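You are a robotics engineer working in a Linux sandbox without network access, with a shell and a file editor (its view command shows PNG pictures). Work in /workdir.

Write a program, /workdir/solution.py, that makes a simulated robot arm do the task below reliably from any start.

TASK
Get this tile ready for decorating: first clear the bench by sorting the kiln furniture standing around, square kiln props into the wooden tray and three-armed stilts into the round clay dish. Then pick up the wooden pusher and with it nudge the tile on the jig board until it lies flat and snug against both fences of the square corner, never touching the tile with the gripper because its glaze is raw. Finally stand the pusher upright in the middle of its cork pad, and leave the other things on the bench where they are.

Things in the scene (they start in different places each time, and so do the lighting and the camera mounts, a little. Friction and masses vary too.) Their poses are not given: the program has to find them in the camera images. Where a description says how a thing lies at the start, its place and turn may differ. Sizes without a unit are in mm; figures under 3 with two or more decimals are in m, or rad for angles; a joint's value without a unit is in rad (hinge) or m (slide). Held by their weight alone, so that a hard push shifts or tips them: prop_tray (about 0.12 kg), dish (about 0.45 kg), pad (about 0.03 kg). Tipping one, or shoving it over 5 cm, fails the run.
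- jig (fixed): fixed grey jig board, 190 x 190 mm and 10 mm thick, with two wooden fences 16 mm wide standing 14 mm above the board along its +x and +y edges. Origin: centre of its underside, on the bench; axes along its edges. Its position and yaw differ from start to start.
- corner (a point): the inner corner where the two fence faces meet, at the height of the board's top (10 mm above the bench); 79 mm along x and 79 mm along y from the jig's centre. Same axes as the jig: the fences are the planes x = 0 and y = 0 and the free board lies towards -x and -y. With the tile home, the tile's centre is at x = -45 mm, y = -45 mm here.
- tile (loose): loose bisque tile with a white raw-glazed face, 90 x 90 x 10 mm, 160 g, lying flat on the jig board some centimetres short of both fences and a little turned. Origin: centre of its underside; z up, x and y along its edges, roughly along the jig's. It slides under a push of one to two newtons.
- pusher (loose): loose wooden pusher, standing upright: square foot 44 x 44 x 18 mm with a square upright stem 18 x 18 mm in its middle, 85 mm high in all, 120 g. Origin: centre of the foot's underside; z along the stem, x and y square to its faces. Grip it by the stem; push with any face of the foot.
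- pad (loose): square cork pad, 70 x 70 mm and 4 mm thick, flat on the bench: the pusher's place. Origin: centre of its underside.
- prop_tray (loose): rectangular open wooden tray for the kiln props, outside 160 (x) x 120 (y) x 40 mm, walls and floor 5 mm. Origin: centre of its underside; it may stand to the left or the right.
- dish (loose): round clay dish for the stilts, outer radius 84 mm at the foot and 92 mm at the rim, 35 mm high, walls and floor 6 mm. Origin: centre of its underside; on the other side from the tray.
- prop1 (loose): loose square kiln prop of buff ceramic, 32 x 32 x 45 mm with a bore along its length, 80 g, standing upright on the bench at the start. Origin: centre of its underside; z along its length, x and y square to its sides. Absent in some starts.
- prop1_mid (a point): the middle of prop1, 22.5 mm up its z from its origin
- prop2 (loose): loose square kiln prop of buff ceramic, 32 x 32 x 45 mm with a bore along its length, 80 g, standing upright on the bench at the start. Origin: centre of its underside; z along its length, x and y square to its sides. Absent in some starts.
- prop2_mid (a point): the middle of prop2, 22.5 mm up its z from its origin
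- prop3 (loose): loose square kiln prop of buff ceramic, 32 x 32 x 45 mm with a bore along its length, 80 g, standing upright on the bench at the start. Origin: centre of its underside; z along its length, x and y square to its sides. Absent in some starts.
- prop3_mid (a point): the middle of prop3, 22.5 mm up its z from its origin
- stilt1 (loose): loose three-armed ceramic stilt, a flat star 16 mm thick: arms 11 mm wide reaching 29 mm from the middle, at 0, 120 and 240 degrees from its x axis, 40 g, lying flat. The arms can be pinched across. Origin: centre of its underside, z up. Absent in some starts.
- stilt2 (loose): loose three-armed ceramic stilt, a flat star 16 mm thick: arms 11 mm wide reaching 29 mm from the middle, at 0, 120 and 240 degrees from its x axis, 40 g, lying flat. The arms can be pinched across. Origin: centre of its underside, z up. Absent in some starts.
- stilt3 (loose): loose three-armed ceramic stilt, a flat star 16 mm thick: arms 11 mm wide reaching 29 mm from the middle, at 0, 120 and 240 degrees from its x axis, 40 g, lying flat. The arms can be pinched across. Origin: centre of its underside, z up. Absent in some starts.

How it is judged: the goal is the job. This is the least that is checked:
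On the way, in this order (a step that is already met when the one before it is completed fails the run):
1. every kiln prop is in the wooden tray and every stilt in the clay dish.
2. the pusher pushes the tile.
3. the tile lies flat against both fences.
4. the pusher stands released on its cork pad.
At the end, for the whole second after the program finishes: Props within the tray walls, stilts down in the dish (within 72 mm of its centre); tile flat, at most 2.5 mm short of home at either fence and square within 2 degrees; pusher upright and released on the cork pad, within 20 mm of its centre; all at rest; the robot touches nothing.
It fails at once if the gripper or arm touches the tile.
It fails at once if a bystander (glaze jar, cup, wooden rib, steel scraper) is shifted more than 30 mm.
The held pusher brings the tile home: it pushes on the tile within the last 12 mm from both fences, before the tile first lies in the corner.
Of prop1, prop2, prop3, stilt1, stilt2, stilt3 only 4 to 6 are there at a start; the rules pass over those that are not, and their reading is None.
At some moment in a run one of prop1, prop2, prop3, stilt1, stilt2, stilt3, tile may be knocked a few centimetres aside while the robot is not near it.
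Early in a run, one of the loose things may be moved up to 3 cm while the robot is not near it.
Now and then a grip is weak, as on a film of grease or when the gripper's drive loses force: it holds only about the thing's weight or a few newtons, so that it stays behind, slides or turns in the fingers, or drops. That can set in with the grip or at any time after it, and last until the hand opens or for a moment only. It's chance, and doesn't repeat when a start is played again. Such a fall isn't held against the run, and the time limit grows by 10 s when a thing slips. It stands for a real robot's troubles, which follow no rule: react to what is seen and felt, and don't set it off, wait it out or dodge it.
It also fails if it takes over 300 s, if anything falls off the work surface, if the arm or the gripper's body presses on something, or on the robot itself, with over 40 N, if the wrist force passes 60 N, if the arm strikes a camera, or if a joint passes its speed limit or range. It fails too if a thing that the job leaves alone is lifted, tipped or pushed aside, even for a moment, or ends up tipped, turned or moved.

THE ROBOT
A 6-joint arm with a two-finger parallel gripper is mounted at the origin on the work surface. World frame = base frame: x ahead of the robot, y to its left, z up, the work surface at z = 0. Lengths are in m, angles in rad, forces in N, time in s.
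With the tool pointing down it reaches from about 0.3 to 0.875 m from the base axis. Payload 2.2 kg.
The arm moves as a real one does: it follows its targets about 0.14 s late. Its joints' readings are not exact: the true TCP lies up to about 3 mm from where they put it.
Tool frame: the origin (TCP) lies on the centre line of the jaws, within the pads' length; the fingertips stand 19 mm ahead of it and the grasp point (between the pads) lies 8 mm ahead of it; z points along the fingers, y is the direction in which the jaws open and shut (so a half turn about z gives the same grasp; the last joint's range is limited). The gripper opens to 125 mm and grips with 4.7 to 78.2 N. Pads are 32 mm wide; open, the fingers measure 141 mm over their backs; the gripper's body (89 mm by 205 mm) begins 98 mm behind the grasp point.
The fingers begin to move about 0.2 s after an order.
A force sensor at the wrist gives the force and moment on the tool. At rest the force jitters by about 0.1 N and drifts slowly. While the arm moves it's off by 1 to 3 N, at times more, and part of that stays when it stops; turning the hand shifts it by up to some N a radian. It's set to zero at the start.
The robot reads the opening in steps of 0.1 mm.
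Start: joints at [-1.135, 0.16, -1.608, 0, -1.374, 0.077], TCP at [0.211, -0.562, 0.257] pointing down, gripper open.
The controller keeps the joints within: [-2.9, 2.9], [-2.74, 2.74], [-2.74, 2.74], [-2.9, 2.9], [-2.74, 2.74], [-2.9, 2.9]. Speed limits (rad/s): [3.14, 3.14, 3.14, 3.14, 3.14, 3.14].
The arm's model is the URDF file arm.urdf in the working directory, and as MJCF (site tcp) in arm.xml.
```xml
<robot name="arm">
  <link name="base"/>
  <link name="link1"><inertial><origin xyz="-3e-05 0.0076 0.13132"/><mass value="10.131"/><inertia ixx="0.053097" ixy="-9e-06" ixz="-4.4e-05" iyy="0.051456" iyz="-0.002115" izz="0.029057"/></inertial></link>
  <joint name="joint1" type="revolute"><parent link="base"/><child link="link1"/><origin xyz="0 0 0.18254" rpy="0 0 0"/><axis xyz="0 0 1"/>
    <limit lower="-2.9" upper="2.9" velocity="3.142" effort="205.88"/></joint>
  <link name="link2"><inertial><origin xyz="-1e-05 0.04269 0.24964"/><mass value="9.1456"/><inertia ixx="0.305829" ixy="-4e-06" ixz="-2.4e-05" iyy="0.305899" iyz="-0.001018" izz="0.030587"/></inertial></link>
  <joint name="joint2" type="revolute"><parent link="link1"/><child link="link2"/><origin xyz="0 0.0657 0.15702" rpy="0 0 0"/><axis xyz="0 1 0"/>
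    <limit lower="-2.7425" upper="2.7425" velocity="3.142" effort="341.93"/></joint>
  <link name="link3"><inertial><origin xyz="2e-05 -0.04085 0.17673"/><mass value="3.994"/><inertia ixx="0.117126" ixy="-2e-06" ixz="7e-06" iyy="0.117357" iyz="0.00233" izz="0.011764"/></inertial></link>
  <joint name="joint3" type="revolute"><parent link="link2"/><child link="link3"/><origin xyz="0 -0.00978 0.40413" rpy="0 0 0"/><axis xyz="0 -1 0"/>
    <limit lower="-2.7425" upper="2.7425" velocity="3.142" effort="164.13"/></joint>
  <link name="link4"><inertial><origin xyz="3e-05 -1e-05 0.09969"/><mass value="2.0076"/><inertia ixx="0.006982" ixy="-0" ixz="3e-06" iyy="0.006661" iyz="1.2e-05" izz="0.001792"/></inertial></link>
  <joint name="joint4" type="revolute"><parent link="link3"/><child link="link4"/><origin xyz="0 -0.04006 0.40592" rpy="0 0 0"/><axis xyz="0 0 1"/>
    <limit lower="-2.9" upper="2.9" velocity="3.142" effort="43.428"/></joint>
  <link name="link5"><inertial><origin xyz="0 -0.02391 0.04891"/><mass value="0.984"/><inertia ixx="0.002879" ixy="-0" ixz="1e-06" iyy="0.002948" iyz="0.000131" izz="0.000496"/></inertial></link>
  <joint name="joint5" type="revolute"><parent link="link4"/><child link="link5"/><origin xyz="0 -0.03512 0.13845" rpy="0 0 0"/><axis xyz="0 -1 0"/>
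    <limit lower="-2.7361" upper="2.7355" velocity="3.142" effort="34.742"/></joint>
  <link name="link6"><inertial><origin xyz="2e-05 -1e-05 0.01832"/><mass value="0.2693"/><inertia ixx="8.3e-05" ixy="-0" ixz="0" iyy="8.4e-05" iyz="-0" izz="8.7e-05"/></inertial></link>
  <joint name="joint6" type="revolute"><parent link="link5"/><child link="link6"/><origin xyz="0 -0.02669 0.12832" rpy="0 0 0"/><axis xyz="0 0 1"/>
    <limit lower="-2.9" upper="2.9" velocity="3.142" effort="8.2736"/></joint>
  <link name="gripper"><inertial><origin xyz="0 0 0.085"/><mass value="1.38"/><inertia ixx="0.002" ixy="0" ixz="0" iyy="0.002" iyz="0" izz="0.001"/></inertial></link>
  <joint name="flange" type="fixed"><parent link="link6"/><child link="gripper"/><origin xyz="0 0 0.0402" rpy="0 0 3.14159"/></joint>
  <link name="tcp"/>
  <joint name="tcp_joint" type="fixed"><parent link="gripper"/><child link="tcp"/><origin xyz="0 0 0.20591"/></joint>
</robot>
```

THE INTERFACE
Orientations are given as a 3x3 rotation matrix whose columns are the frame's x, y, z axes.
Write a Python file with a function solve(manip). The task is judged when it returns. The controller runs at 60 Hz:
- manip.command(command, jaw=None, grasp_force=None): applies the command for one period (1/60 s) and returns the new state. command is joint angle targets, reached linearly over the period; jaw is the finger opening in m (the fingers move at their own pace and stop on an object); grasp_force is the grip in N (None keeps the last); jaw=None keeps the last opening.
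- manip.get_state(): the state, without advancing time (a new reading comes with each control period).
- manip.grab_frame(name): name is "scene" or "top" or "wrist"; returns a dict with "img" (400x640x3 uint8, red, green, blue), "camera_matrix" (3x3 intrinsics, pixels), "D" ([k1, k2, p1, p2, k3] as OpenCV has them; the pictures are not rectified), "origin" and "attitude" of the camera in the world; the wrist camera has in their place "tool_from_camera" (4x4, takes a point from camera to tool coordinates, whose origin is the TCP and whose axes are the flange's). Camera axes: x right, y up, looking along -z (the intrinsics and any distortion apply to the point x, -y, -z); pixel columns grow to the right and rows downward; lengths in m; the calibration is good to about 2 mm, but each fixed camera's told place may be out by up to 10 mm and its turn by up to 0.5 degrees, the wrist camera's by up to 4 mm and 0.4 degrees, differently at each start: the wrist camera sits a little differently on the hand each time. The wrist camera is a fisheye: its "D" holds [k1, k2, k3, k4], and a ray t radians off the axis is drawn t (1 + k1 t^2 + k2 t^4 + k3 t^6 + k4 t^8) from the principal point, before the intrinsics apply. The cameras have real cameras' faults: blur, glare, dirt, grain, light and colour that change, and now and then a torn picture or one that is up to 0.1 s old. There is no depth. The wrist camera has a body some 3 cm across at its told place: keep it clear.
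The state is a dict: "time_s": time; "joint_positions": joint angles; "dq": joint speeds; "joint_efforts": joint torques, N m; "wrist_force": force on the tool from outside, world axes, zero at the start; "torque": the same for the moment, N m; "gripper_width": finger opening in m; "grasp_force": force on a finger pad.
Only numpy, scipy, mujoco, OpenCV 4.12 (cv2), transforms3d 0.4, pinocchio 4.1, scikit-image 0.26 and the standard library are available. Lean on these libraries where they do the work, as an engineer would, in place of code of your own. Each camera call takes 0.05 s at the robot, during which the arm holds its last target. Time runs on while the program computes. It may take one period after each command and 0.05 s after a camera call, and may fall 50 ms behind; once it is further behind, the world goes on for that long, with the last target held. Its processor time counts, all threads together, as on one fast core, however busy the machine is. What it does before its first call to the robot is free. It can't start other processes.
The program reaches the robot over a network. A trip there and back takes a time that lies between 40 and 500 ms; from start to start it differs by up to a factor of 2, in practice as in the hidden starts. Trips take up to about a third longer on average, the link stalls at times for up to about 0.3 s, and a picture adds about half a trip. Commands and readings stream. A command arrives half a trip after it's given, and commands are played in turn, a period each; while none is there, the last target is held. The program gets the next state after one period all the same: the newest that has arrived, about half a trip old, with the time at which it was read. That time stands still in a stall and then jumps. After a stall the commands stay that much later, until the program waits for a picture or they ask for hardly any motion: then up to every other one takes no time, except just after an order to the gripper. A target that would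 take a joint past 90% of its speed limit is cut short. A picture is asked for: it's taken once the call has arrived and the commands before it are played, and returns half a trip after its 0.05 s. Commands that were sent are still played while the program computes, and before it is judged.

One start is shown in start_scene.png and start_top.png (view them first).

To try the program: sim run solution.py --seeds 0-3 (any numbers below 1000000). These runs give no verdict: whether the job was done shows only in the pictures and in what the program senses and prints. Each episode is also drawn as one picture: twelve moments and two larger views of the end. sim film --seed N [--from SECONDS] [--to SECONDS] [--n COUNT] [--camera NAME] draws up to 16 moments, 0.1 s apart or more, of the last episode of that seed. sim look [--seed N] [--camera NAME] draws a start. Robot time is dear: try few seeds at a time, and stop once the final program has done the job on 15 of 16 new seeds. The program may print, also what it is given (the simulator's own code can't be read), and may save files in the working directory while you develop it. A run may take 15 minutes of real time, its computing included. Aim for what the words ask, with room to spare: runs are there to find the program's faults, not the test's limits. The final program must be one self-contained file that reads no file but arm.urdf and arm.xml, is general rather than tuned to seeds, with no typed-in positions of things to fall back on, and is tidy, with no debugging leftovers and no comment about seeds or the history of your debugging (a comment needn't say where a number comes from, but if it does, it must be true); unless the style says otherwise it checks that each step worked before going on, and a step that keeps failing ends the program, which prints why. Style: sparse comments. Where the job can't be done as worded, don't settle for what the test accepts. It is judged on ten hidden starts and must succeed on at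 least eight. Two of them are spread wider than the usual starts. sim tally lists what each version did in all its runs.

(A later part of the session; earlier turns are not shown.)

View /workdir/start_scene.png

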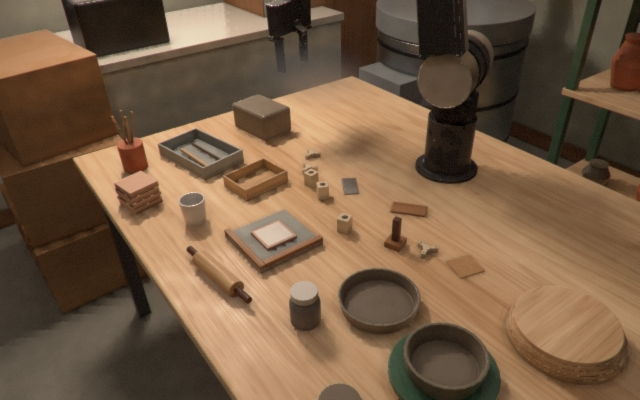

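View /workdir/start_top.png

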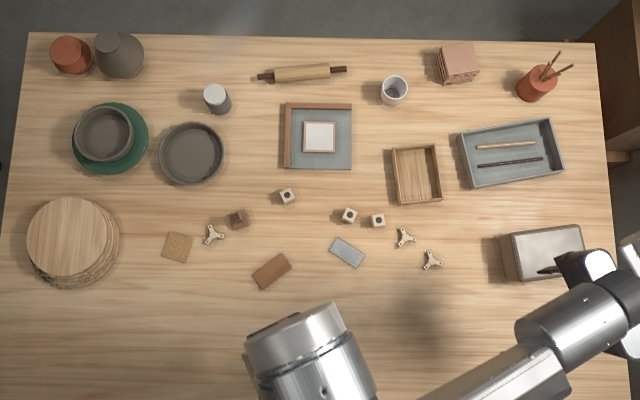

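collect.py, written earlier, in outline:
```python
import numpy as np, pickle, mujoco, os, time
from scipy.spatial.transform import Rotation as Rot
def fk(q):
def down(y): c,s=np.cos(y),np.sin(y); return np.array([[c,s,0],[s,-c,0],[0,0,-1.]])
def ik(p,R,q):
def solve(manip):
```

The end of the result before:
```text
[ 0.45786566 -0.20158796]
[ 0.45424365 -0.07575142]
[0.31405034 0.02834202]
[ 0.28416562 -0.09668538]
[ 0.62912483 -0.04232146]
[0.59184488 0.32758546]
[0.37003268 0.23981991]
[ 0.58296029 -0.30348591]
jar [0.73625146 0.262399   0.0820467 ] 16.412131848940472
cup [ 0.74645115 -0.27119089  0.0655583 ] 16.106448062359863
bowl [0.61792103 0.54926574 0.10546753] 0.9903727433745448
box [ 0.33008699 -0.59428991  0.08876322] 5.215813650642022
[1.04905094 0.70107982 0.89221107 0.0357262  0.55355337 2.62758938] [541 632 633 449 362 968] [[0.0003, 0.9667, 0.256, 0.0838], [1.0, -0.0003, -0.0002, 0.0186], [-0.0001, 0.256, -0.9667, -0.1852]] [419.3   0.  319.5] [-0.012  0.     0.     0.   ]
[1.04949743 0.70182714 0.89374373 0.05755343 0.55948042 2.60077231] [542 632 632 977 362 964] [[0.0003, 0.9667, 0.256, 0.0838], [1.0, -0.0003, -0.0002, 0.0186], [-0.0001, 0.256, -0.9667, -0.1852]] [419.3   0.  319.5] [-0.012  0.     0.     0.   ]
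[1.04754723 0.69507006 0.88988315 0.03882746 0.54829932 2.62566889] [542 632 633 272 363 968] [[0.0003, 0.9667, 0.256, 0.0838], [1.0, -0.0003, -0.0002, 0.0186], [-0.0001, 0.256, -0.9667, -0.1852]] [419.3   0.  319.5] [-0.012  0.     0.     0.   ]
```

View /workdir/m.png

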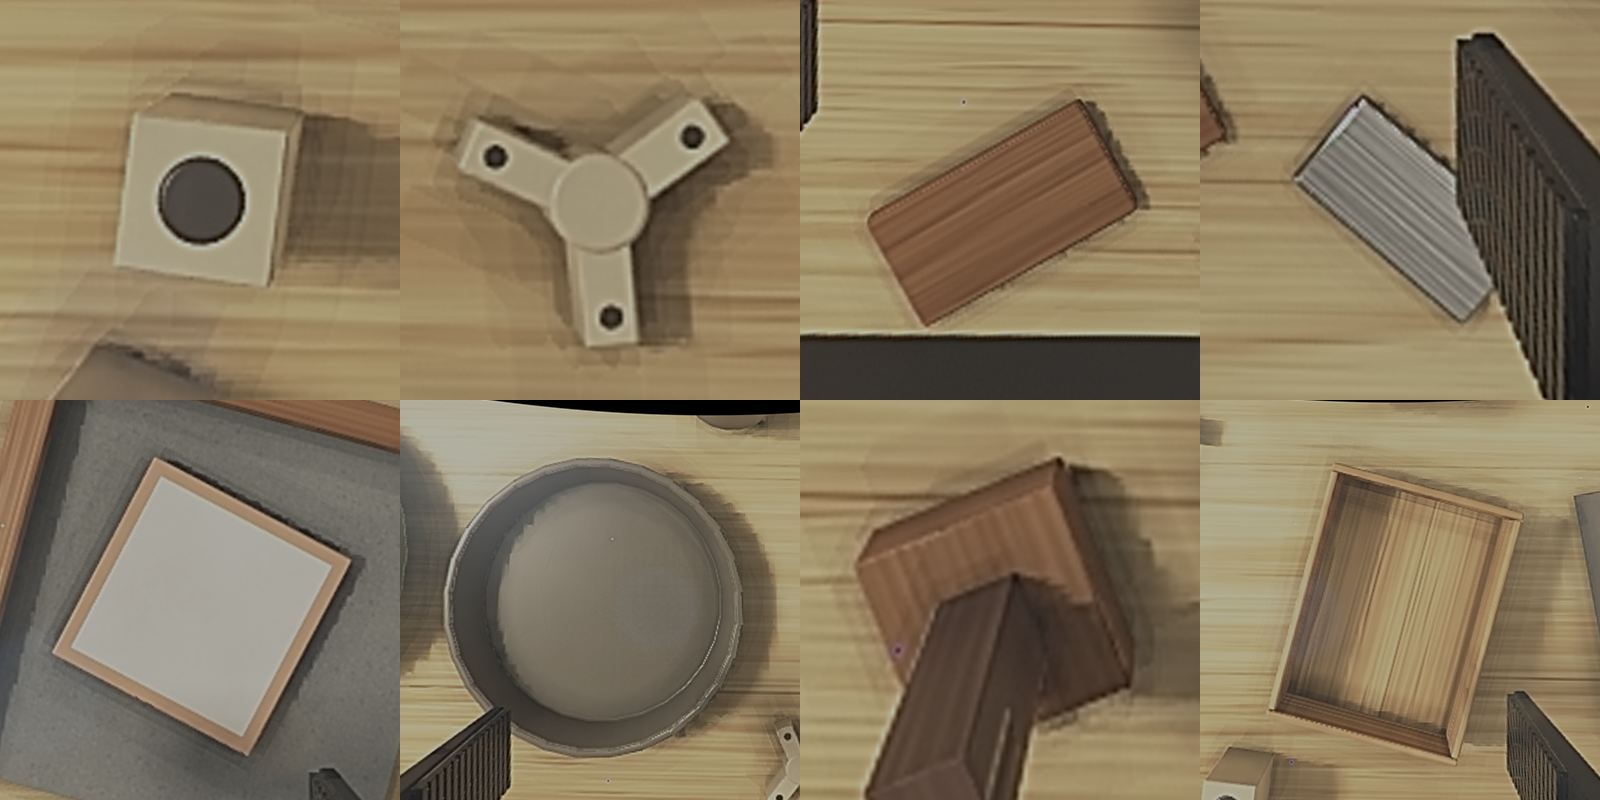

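```bash
cd /workdir; cat > head.py <<'E'
"""Sort the kiln furniture, nudge the tile into the jig's corner, and park the pusher.

Things are found by fitting wire models of them to the edges in the pictures.
Poses are (x, y, z, roll, pitch, yaw) in the world; lengths are in m.
"""
from dataclasses import dataclass

import cv2
import mujoco
import numpy as np
from scipy.optimize import least_squares
from scipy.spatial import ConvexHull
from scipy.spatial.transform import Rotation
from skimage.feature import peak_local_max

cv2.setNumThreads(1)

MM = 1e-3
RATE = 60
FINGERTIP = 19 * MM
BOARD_TOP, TRAY_FLOOR, DISH_FLOOR, PAD_TOP = 10 * MM, 5 * MM, 6 * MM, 4 * MM
FLAT = [0, 1, 5]


class Failure(Exception):
    """A step that keeps failing."""


def heading(yaw):
    return np.array([np.cos(yaw), np.sin(yaw)])


def turn(yaw):
    return np.column_stack([heading(yaw), heading(yaw + np.pi / 2)])


def wrap(angle, period=2 * np.pi):
    return (angle + period / 2) % period - period / 2


def distance(a, b):
    return float(np.hypot(a[0] - b[0], a[1] - b[1]))


def attitude(pose):
    return Rotation.from_euler("xyz", pose[3:]).as_matrix()


# ---------------------------------------------------------------- wire models (drawn in mm)

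def rectangle(length, width, x=0.0, y=0.0):
    return np.array([[1, 1], [-1, 1], [-1, -1], [1, -1]]) * [length / 2, width / 2] + [x, y]


def circle(radius, x=0.0, y=0.0, sides=24):
    return radius * heading(np.arange(sides) * 2 * np.pi / sides).T + [x, y]


def at_height(polygon, z):
    return np.column_stack([polygon, np.full(len(polygon), z)])


def loop(polygon, z):
    corners = at_height(polygon, z)
    return list(zip(corners, np.roll(corners, -1, axis=0)))


def sides(polygon, low, high):
    return loop(polygon, low) + list(zip(at_height(polygon, low), at_height(polygon, high)))


def prism(polygon, low, high):
    corners = np.vstack([at_height(polygon, low), at_height(polygon, high)]) * MM
    return np.unique(ConvexHull(corners).equations.round(7), axis=0)


def sample(segments, step):
    """Points along the segments and their directions."""
    points, tangents = [], []
    for a, b in segments:
        length = np.linalg.norm(b - a)
        count = max(1, round(length / step))
        points += [a + (b - a) * (i + 0.5) / count for i in range(count)]
        tangents += [(b - a) / length] * count
    return np.array(points) * MM, np.array(tangents)


class Shape:
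    """`faces` are level outlines used in the search; `rest` are further edges used in the fit."""

    def __init__(self, name, faces, rest, solids, footprint, period, cell):
        self.name, self.solids, self.period, self.cell = name, solids, period, cell * MM
        self.footprint = footprint * MM
        self.radius = np.linalg.norm(self.footprint, axis=1).max()
        self.height = max(z for _, z in faces) * MM
        outline = [edge for polygon, z in faces for edge in loop(polygon, z)]
        self.points, self.tangents = sample(outline + rest, np.clip(self.radius / MM / 14, 2, 5))
        count = int(np.ceil(period * self.radius / (2.2 * self.cell))) or 1
        self.yaws = np.arange(count) * period / count
        points, tangents = sample(outline, cell / 2)
        self.templates = {
            z: [self.template(points, tangents, points[:, 2] == z, yaw) for yaw in self.yaws]
            for z in np.unique(points[:, 2])}

    def template(self, points, tangents, chosen, yaw):
        """Doubled-angle edge normals of one level, seen from above."""
        half = int(self.radius / self.cell) + 2
        cells = np.rint(points[chosen, :2] @ turn(yaw).T / self.cell).astype(int) + half
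        normal = np.arctan2(tangents[chosen, 1], tangents[chosen, 0]) + yaw + np.pi / 2
        image = np.zeros((2 * half + 1, 2 * half + 1, 2), np.float32)
        np.add.at(image, (cells[:, 1], cells[:, 0]), heading(2 * normal).T / len(points))
        return image

    def unhidden(self, eye):
        """Which edge points the shape itself does not hide from `eye` (in its own frame)."""
        seen = np.ones(len(self.points), bool)
        for planes in self.solids:
            start = self.points @ planes[:, :3].T + planes[:, 3] + 0.2 * MM
            slope = (eye - self.points) @ planes[:, :3].T + 1e-12
            cut = -start / slope
            enter = np.where(slope < 0, cut, 0).max(axis=1)
            leave = np.where(slope > 0, cut, 1).min(axis=1)
            seen &= enter >= leave
        return seen


def block(name, length, width, height, period, cell, marks=()):
    outline = rectangle(length, width)
    faces = [(polygon, height) for polygon in (outline, *marks)]
    return Shape(name, faces, sides(outline, 0, height), [prism(outline, 0, height)],
                 outline, period, cell)


def stilt_shape():
    turns = [turn(k * 2 * np.pi / 3).T for k in range(3)]
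    star = np.vstack([np.array([[3.2, -5.5], [29, -5.5], [29, 5.5]]) @ t for t in turns])
    dots = [(circle(2.5, 23, sides=6) @ t, 16) for t in turns]
    arms = [prism(rectangle(29, 11, 14.5) @ t, 0, 16) for t in turns]
    return Shape("stilt", [(star, 16)] + dots, [], arms, star, 2 * np.pi / 3, 1.5)


def pusher_shape():
    foot, stem = rectangle(44, 44), rectangle(18, 18)
    return Shape("pusher", [(foot, 18), (stem, 85)], sides(foot, 0, 18) + sides(stem, 18, 85),
                 [prism(foot, 0, 18), prism(stem, 0, 85)], foot, np.pi / 2, 1.5)


def tray_shape():
    outer, inner = rectangle(160, 120), rectangle(150, 110)
    walls = [rectangle(5, 120, x=s * 77.5) for s in (-1, 1)]
    walls += [rectangle(160, 5, y=s * 57.5) for s in (-1, 1)]
    return Shape("tray", [(outer, 40), (inner, 40)], sides(outer, 0, 40) + sides(inner, 5, 40),
                 [prism(wall, 0, 40) for wall in walls], outer, np.pi, 3)


def dish_shape():
    return Shape("dish", [(circle(92), 35), (circle(86), 35)], loop(circle(79), 6), [],
                 circle(92), 0, 3)


def jig_shape():
    board = rectangle(190, 190)
    fence = np.array([[95, 95], [-95, 95], [-95, 79], [79, 79], [79, -95], [95, -95]])
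    free = np.array([[79, 79], [-95, 79], [-95, -95], [79, -95]])
    solids = [prism(board, 0, 10), prism(rectangle(16, 190, x=87), 0, 24),
              prism(rectangle(190, 16, y=87), 0, 24)]
    return Shape("jig", [(fence, 24), (free, 10)], [], solids, board, 2 * np.pi, 3)


PROP = block("prop", 32, 32, 45, np.pi / 2, 1.5, [circle(9)])
FALLEN_PROP = block("fallen prop", 45, 32, 32, np.pi, 1.5)
TILE = block("tile", 90, 90, 10, np.pi / 2, 2, [rectangle(80, 80)])
PAD = block("pad", 70, 70, 4, np.pi / 2, 2)
RIB = block("rib", 98, 50, 5, np.pi, 2)
SCRAPER = block("scraper", 89, 42, 3, np.pi, 2)
STILT, PUSHER = stilt_shape(), pusher_shape()
TRAY, DISH, JIG = tray_shape(), dish_shape(), jig_shape()


@dataclass(eq=False)
class Thing:
    shape: Shape
    pose: np.ndarray
    score: float = 0.0

    @property
    def xy(self):
        return self.pose[:2]

    @property
    def yaw(self):
        return self.pose[5]

    def to_world(self, xy):
        return np.asarray(xy) @ turn(self.yaw).T + self.xy

    def to_local(self, xy):
        return (np.asarray(xy) - self.xy) @ turn(self.yaw)

    def gap(self, points):
        """Distance of each point from the footprint, negative inside."""
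        outline = (self.to_world(self.shape.footprint) / MM).astype(np.float32)
        return -MM * np.array([cv2.pointPolygonTest(outline, (x, y), True)
                               for x, y in np.atleast_2d(points) / MM])


# ---------------------------------------------------------------- vision

def edge_tensor(colours):
    """Per pixel: the doubled-angle colour gradient (two channels) and its energy."""
    gx, gy = (cv2.Sobel(colours, cv2.CV_32F, d, 1 - d, scale=1 / 8) for d in (1, 0))
    xx, xy, yy = (cv2.transform(p, np.ones((1, 3))) for p in (gx * gx, gx * gy, gy * gy))
    return cv2.merge([xx - yy, 2 * xy, xx + yy])


def lookup(image, pixels):
    return cv2.remap(image, pixels.astype(np.float32), None, cv2.INTER_LINEAR)


class View:
    """One picture and where it was taken from. `mount` corrects the wrist camera's told pose."""

    OPPONENT = np.array([[0.33, 0.33, 0.33], [1.6, -1.6, 0], [0.7, 0.7, -1.4]])

    def __init__(self, frame, tool=None, opening=0.0, mount=None):
        self.K, self.D = np.array(frame["camera_matrix"]), np.array(frame["D"], float)
        self.tool = tool
        self.valid = np.zeros(frame["img"].shape[:2], np.uint8)
        self.valid[3:-3, 3:-3] = 1
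        if tool is None:
            self.origin = np.array(frame["origin"])
            self.axes = np.array(frame["attitude"]) * [1, -1, -1]
        else:
            self.told = np.array(frame["tool_from_camera"])
            self.remount(mount)
            self.mask_hand(opening)
        logs = np.log(cv2.GaussianBlur(frame["img"].astype(np.float32), (0, 0), 0.8) + 20)
        self.colours = cv2.transform(logs, self.OPPONENT)
        self.tensor = edge_tensor(self.colours)
        self.grain = 3 * np.median(self.tensor[::4, ::4, 2][self.valid[::4, ::4] > 0]) + 1e-6

    def remount(self, mount):
        position, axes = self.tool
        self.origin = position + axes @ (self.told[:3, 3] + mount[:3])
        self.axes = axes @ attitude(mount) @ self.told[:3, :3] * [1, -1, -1]

    def mask_hand(self, opening):
        position, axes = self.tool
        jaw = opening / MM / 2
        parts = [np.array([[x, s * (jaw + y), z] for z, thick in ((21, 10), (-92, 26))
                           for x in (-18, 18) for y in (-1, thick)]) for s in (-1, 1)]
        parts += [np.array([[x, y + dy, -88] for x in (0, 47) for dy in (0, 30)])
                  for y in range(-120, 120, 30)]
        parts += [np.array([[x, s * (jaw + y), z] for z in (-92, -72) for x in (-20, 24)
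                            for y in (14, 50)]) for s in (-1, 1)]
        for part in parts:
            pixels = self.project(position + part * MM @ axes.T).astype(np.int32)
            cv2.fillConvexPoly(self.valid, cv2.convexHull(pixels), 0)
        self.valid = cv2.erode(self.valid, np.ones((5, 5), np.uint8))

    def project(self, points):
        local = (points - self.origin) @ self.axes
        if self.tool is None:
            return cv2.projectPoints(local, np.zeros(3), np.zeros(3), self.K, self.D)[0][:, 0]
        rays = local[None, :, :2] / local[None, :, 2:]
        return cv2.fisheye.distortPoints(rays, self.K, self.D)[0]

    def shows(self, pixels):
        return lookup(self.valid, pixels[None])[0] > 0

    def level_edges(self, z, corner, size, cell):
        """Edge directions on a grid in the level plane at height z."""
        rays = self.axes.T @ np.column_stack([[cell, 0, 0], [0, cell, 0],
                                              np.r_[corner, z] - self.origin])
        camera = cv2 if self.tool is None else cv2.fisheye
        maps = camera.initUndistortRectifyMap(self.K, self.D, np.eye(3), np.linalg.inv(rays),
                                              size, cv2.CV_32FC1)
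        zoom = cell * self.K[0, 0] / (self.origin[2] - z)
        colours = cv2.GaussianBlur(self.colours, (0, 0), max(0.3, 0.45 * zoom))
        tensor = edge_tensor(cv2.remap(colours, *maps, cv2.INTER_LINEAR,
                                       borderMode=cv2.BORDER_REPLICATE))
        valid = cv2.remap(self.valid, *maps, cv2.INTER_NEAREST)
        grain = 4 * np.median(tensor[valid > 0, 2]) if valid.any() else 1
        return tensor[..., :2] * (valid / (tensor[..., 2] + grain + 1e-6))[..., None]

    def edges(self, thing):
        """The thing's visible edge points, their pixels and normals, and the share in view."""
        shape, axes = thing.shape, attitude(thing.pose)
        facing = np.flatnonzero(shape.unhidden((self.origin - thing.pose[:3]) @ axes))
        points = shape.points[facing] @ axes.T + thing.pose[:3]
        pixels = self.project(points)
        along = self.project(points + MM * shape.tangents[facing] @ axes.T) - pixels
        normals = along[:, ::-1] * [-1, 1] / (np.linalg.norm(along, axis=1, keepdims=True) + 1e-9)
        keep = self.shows(pixels)
        return shape.points[facing[keep]], pixels[keep], normals[keep], keep.mean()

    def profiles(self, pixels, normals, offsets):
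        """Edge strength and agreement in direction, along each normal."""
        tensor = lookup(self.tensor, pixels[:, None] + normals[:, None] * offsets[:, None])
        doubled = heading(2 * np.arctan2(normals[:, 1], normals[:, 0])).T
        strength = np.einsum("nkc,nc->nk", tensor[..., :2], doubled)
        return strength, strength / (tensor[..., 2] + self.grain)

    def score(self, thing):
        """How well the picture bears the thing out, from about 0 to 1."""
        points, pixels, normals, share = self.edges(thing)
        if len(points) < 10:
            return 0.0
        agreement = self.profiles(pixels, normals, np.zeros(1))[1]
        return float(agreement.mean() * min(1, share / 0.75))

    def matches(self, thing, reach):
        """For each edge point, the likeliest picture edge within `reach` pixels."""
        points, pixels, normals, _ = self.edges(thing)
        if len(points) < 10:
            return None
        offsets = np.arange(-reach, reach + 0.1, 0.5)
        strength, agreement = self.profiles(pixels, normals, offsets)
        strength = np.sqrt(np.maximum(strength, 0))
        before, here, after = strength[:, :-2], strength[:, 1:-1], strength[:, 2:]
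        merit = (here > before) * (here >= after) * np.maximum(agreement[:, 1:-1], 0)
        best = (merit * np.exp(-(offsets[1:-1] / reach) ** 2)).argmax(axis=1)
        pick = np.arange(len(points)), best
        bend = np.minimum(before[pick] + after[pick] - 2 * here[pick], -1e-9)
        offset = offsets[1:-1][best] + np.clip((before[pick] - after[pick]) / (4 * bend), -1, 1)
        weight = merit[pick] / np.sqrt(1 + (2 * offset / reach) ** 2)
        return points, pixels + normals * offset[:, None], normals * weight[:, None]

    def misfit(self, pose, match):
        points, pixels, normals = match
        moved = self.project(points @ attitude(pose).T + pose[:3])
        return ((moved - pixels) * normals).sum(axis=1)

    def fit(self, thing, free=FLAT, reaches=(4, 3, 2)):
        """The thing, moved onto the picture's edges and scored."""
        fitted = Thing(thing.shape, thing.pose.copy())
        stiffness = np.array([100, 100, 100, 3, 3, 3])[free]

        def residuals(step):
            pose = fitted.pose.copy()
            pose[free] += step / stiffness
            return np.r_[self.misfit(pose, match), step]

        for reach in reaches:
            match = self.matches(fitted, reach)
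            if match is None:
                break
            step = least_squares(residuals, np.zeros(len(free)), method="lm", ftol=1e-2).x
            fitted.pose[free] += step / stiffness
        fitted.score = self.score(fitted)
        return fitted

    def search(self, shape, centre, span, z=0.0, count=3):
        """The best fits of a shape standing at height z within `span` of `centre`, best first."""
        cell, half = shape.cell, int(shape.radius / shape.cell) + 2
        cells = np.ceil(np.broadcast_to(span, 2) / cell).astype(int)
        size = tuple(int(n) for n in 2 * (cells + half) + 1)
        response = 0
        for level, templates in shape.templates.items():
            field = self.level_edges(z + level, centre - (cells + half) * cell, size, cell)
            response += np.array([cv2.matchTemplate(field, t, cv2.TM_CCORR) for t in templates])
        peaks = peak_local_max(response.max(axis=0), min_distance=max(2, int(6 * MM / cell)),
                               threshold_abs=0.2, num_peaks=count, exclude_border=False)
        found = []
        for row, column in peaks:
            x, y = centre + ([column, row] - cells) * cell
            yaw = shape.yaws[response[:, row, column].argmax()]
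            found.append(self.fit(Thing(shape, np.array([x, y, z, 0, 0, yaw]))))
        return sorted(found, key=lambda thing: -thing.score)


def distinct(things):
    """Drops each thing whose middle lies on a better-scored one."""
    kept = []
    for thing in sorted(things, key=lambda thing: -thing.score):
        if all(min(other.gap(thing.xy)[0], thing.gap(other.xy)[0]) > 6 * MM for other in kept):
            kept.append(thing)
    return kept


def calibrate(thing, views):
    """The wrist camera's mount correction that makes all views of one fixed thing agree."""
    mount_spread = np.array([3 * MM] * 3 + [0.005] * 3)
    pose_spread = np.array([0.01, 0.01, 0.1])
    fits = [view.fit(thing, [0, 1, 2, 5], (8, 6, 4, 3, 2)) for view in views]
    start, state = thing.pose.copy(), np.zeros(9)

    def apply(values):
        for view in views:
            view.remount(values[:6] * mount_spread)
        thing.pose[FLAT] = start[FLAT] + values[6:] * pose_spread

    def residuals(values):
        apply(values)
        misfits = [view.misfit(thing.pose, match) for view, match in pairs if match]
        return np.concatenate(misfits + [3 * values[:6]])

    for _ in range(2):
        pairs = [(view, view.matches(fit, 2)) for view, fit in zip(views, fits)]
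        state = least_squares(residuals, state, loss="soft_l1", f_scale=0.5).x
        apply(state)
        fits = [view.fit(thing) for view in views]
    return state[:6] * mount_spread
E
cat > tv.py <<'E'
import pickle,sys,time,glob
from head import *
from collect import fk
np.set_printoptions(precision=4,suppress=True)
def mk(f,mount=np.zeros(6)):
    return View(f) if 'origin' in f else View(f,fk(f['q']),f['w'],mount)
def draw(v,img,things,s=1):
    im=img[:,:,::-1].copy(); im[v.valid==0]//=2; im[v.valid==0,0]+=60
    im=cv2.resize(im,None,fx=s,fy=s)
    for t in things:
        _,px,_,_=v.edges(t)
        for p in px: im[int((p[1]+.5)*s),int((p[0]+.5)*s)]=(0,255,0) if t.score>.45 else (0,0,255)
        c=v.project(t.pose[None,:3])[0]*s
        cv2.putText(im,'%s %.2f'%(t.shape.name[:4],t.score),(int(c[0])-20,int(c[1])+30),0,.45,(255,0,0) if img.mean()>100 else (255,255,0),1)
    return im
if __name__=='__main__':
  for n,g in enumerate(sorted(glob.glob('data/c*'))):
    o,_=pickle.load(open(g,'rb')); I=[]
    for f in o[1:]:
        t0=time.process_time(); v=mk(f); T=[]
        c,sp=(np.array([.5,0]),[.28,.5]) if v.tool is None else (v.origin[:2]-[.09,0],[.17,.28])
        for sh in (PROP,STILT,PUSHER,PAD,RIB,SCRAPER,TRAY,DISH,JIG):
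            T+=v.search(sh,c,sp,count=4 if sh in(PROP,STILT) else 2)
        T=distinct([t for t in T if t.score>.25])+[t for t in v.search(TILE,c,sp,.01,1) if t.score>.3]
        print(round(time.process_time()-t0,2),end=' ')
        I.append(draw(v,f['img'],T))
    cv2.imwrite(f'm{n}.png',np.vstack([np.hstack(I[i:i+3]) for i in range(0,12,3)]))
    vs=[mk(o[k]) for k in (10,11,4)]
    jig=vs[0].search(JIG,np.array([.62,0]),.1)[0]; print(jig.pose)
    t0=time.process_time(); m=calibrate(jig,vs); print(m,jig.pose,[v.score(jig) for v in vs],time.process_time()-t0)
E
OMP_NUM_THREADS=1 python tv.py
```

View /workdir/m0.png

View /workdir/m1.png

```text
5.54 5.52 2.58 2.5 2.56 2.6 2.53 2.61 2.45 2.46 2.57 2.54 [0.6073 0.0129 0.     0.     0.     0.2505]
[ 0.0027  0.0008 -0.0019  0.0001 -0.0029 -0.0068] [0.6089 0.0121 0.     0.     0.     0.2636] [0.814294787448049, 0.8559969363347634, 0.43468578897950744] 0.08947812800000321
5.46 5.56 2.54 2.48 2.46 2.45 2.52 2.5 2.5 2.52 2.59 2.47 [ 0.6198 -0.0231  0.      0.      0.      5.984 ]
[-0.0007  0.0001 -0.0014  0.0011  0.0002 -0.0025] [ 0.6195 -0.0229  0.      0.      0.      5.9844] [0.9258550681246356, 0.5262450512859947, 0.3694887277362248] 0.07122749500000225
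5.27 5.48 2.54 2.64 2.52 2.48 2.6 2.59 2.64 2.58 2.49 2.54 [ 0.6279 -0.0445  0.      0.      0.      6.0247]
[ 0.004  -0.001  -0.0031  0.0065 -0.0052 -0.0108] [ 0.631  -0.0419  0.      0.      0.      6.0315] [0.906317447051322, 0.5458721769117455, 0.3149712580148644] 0.08071149600000638
```

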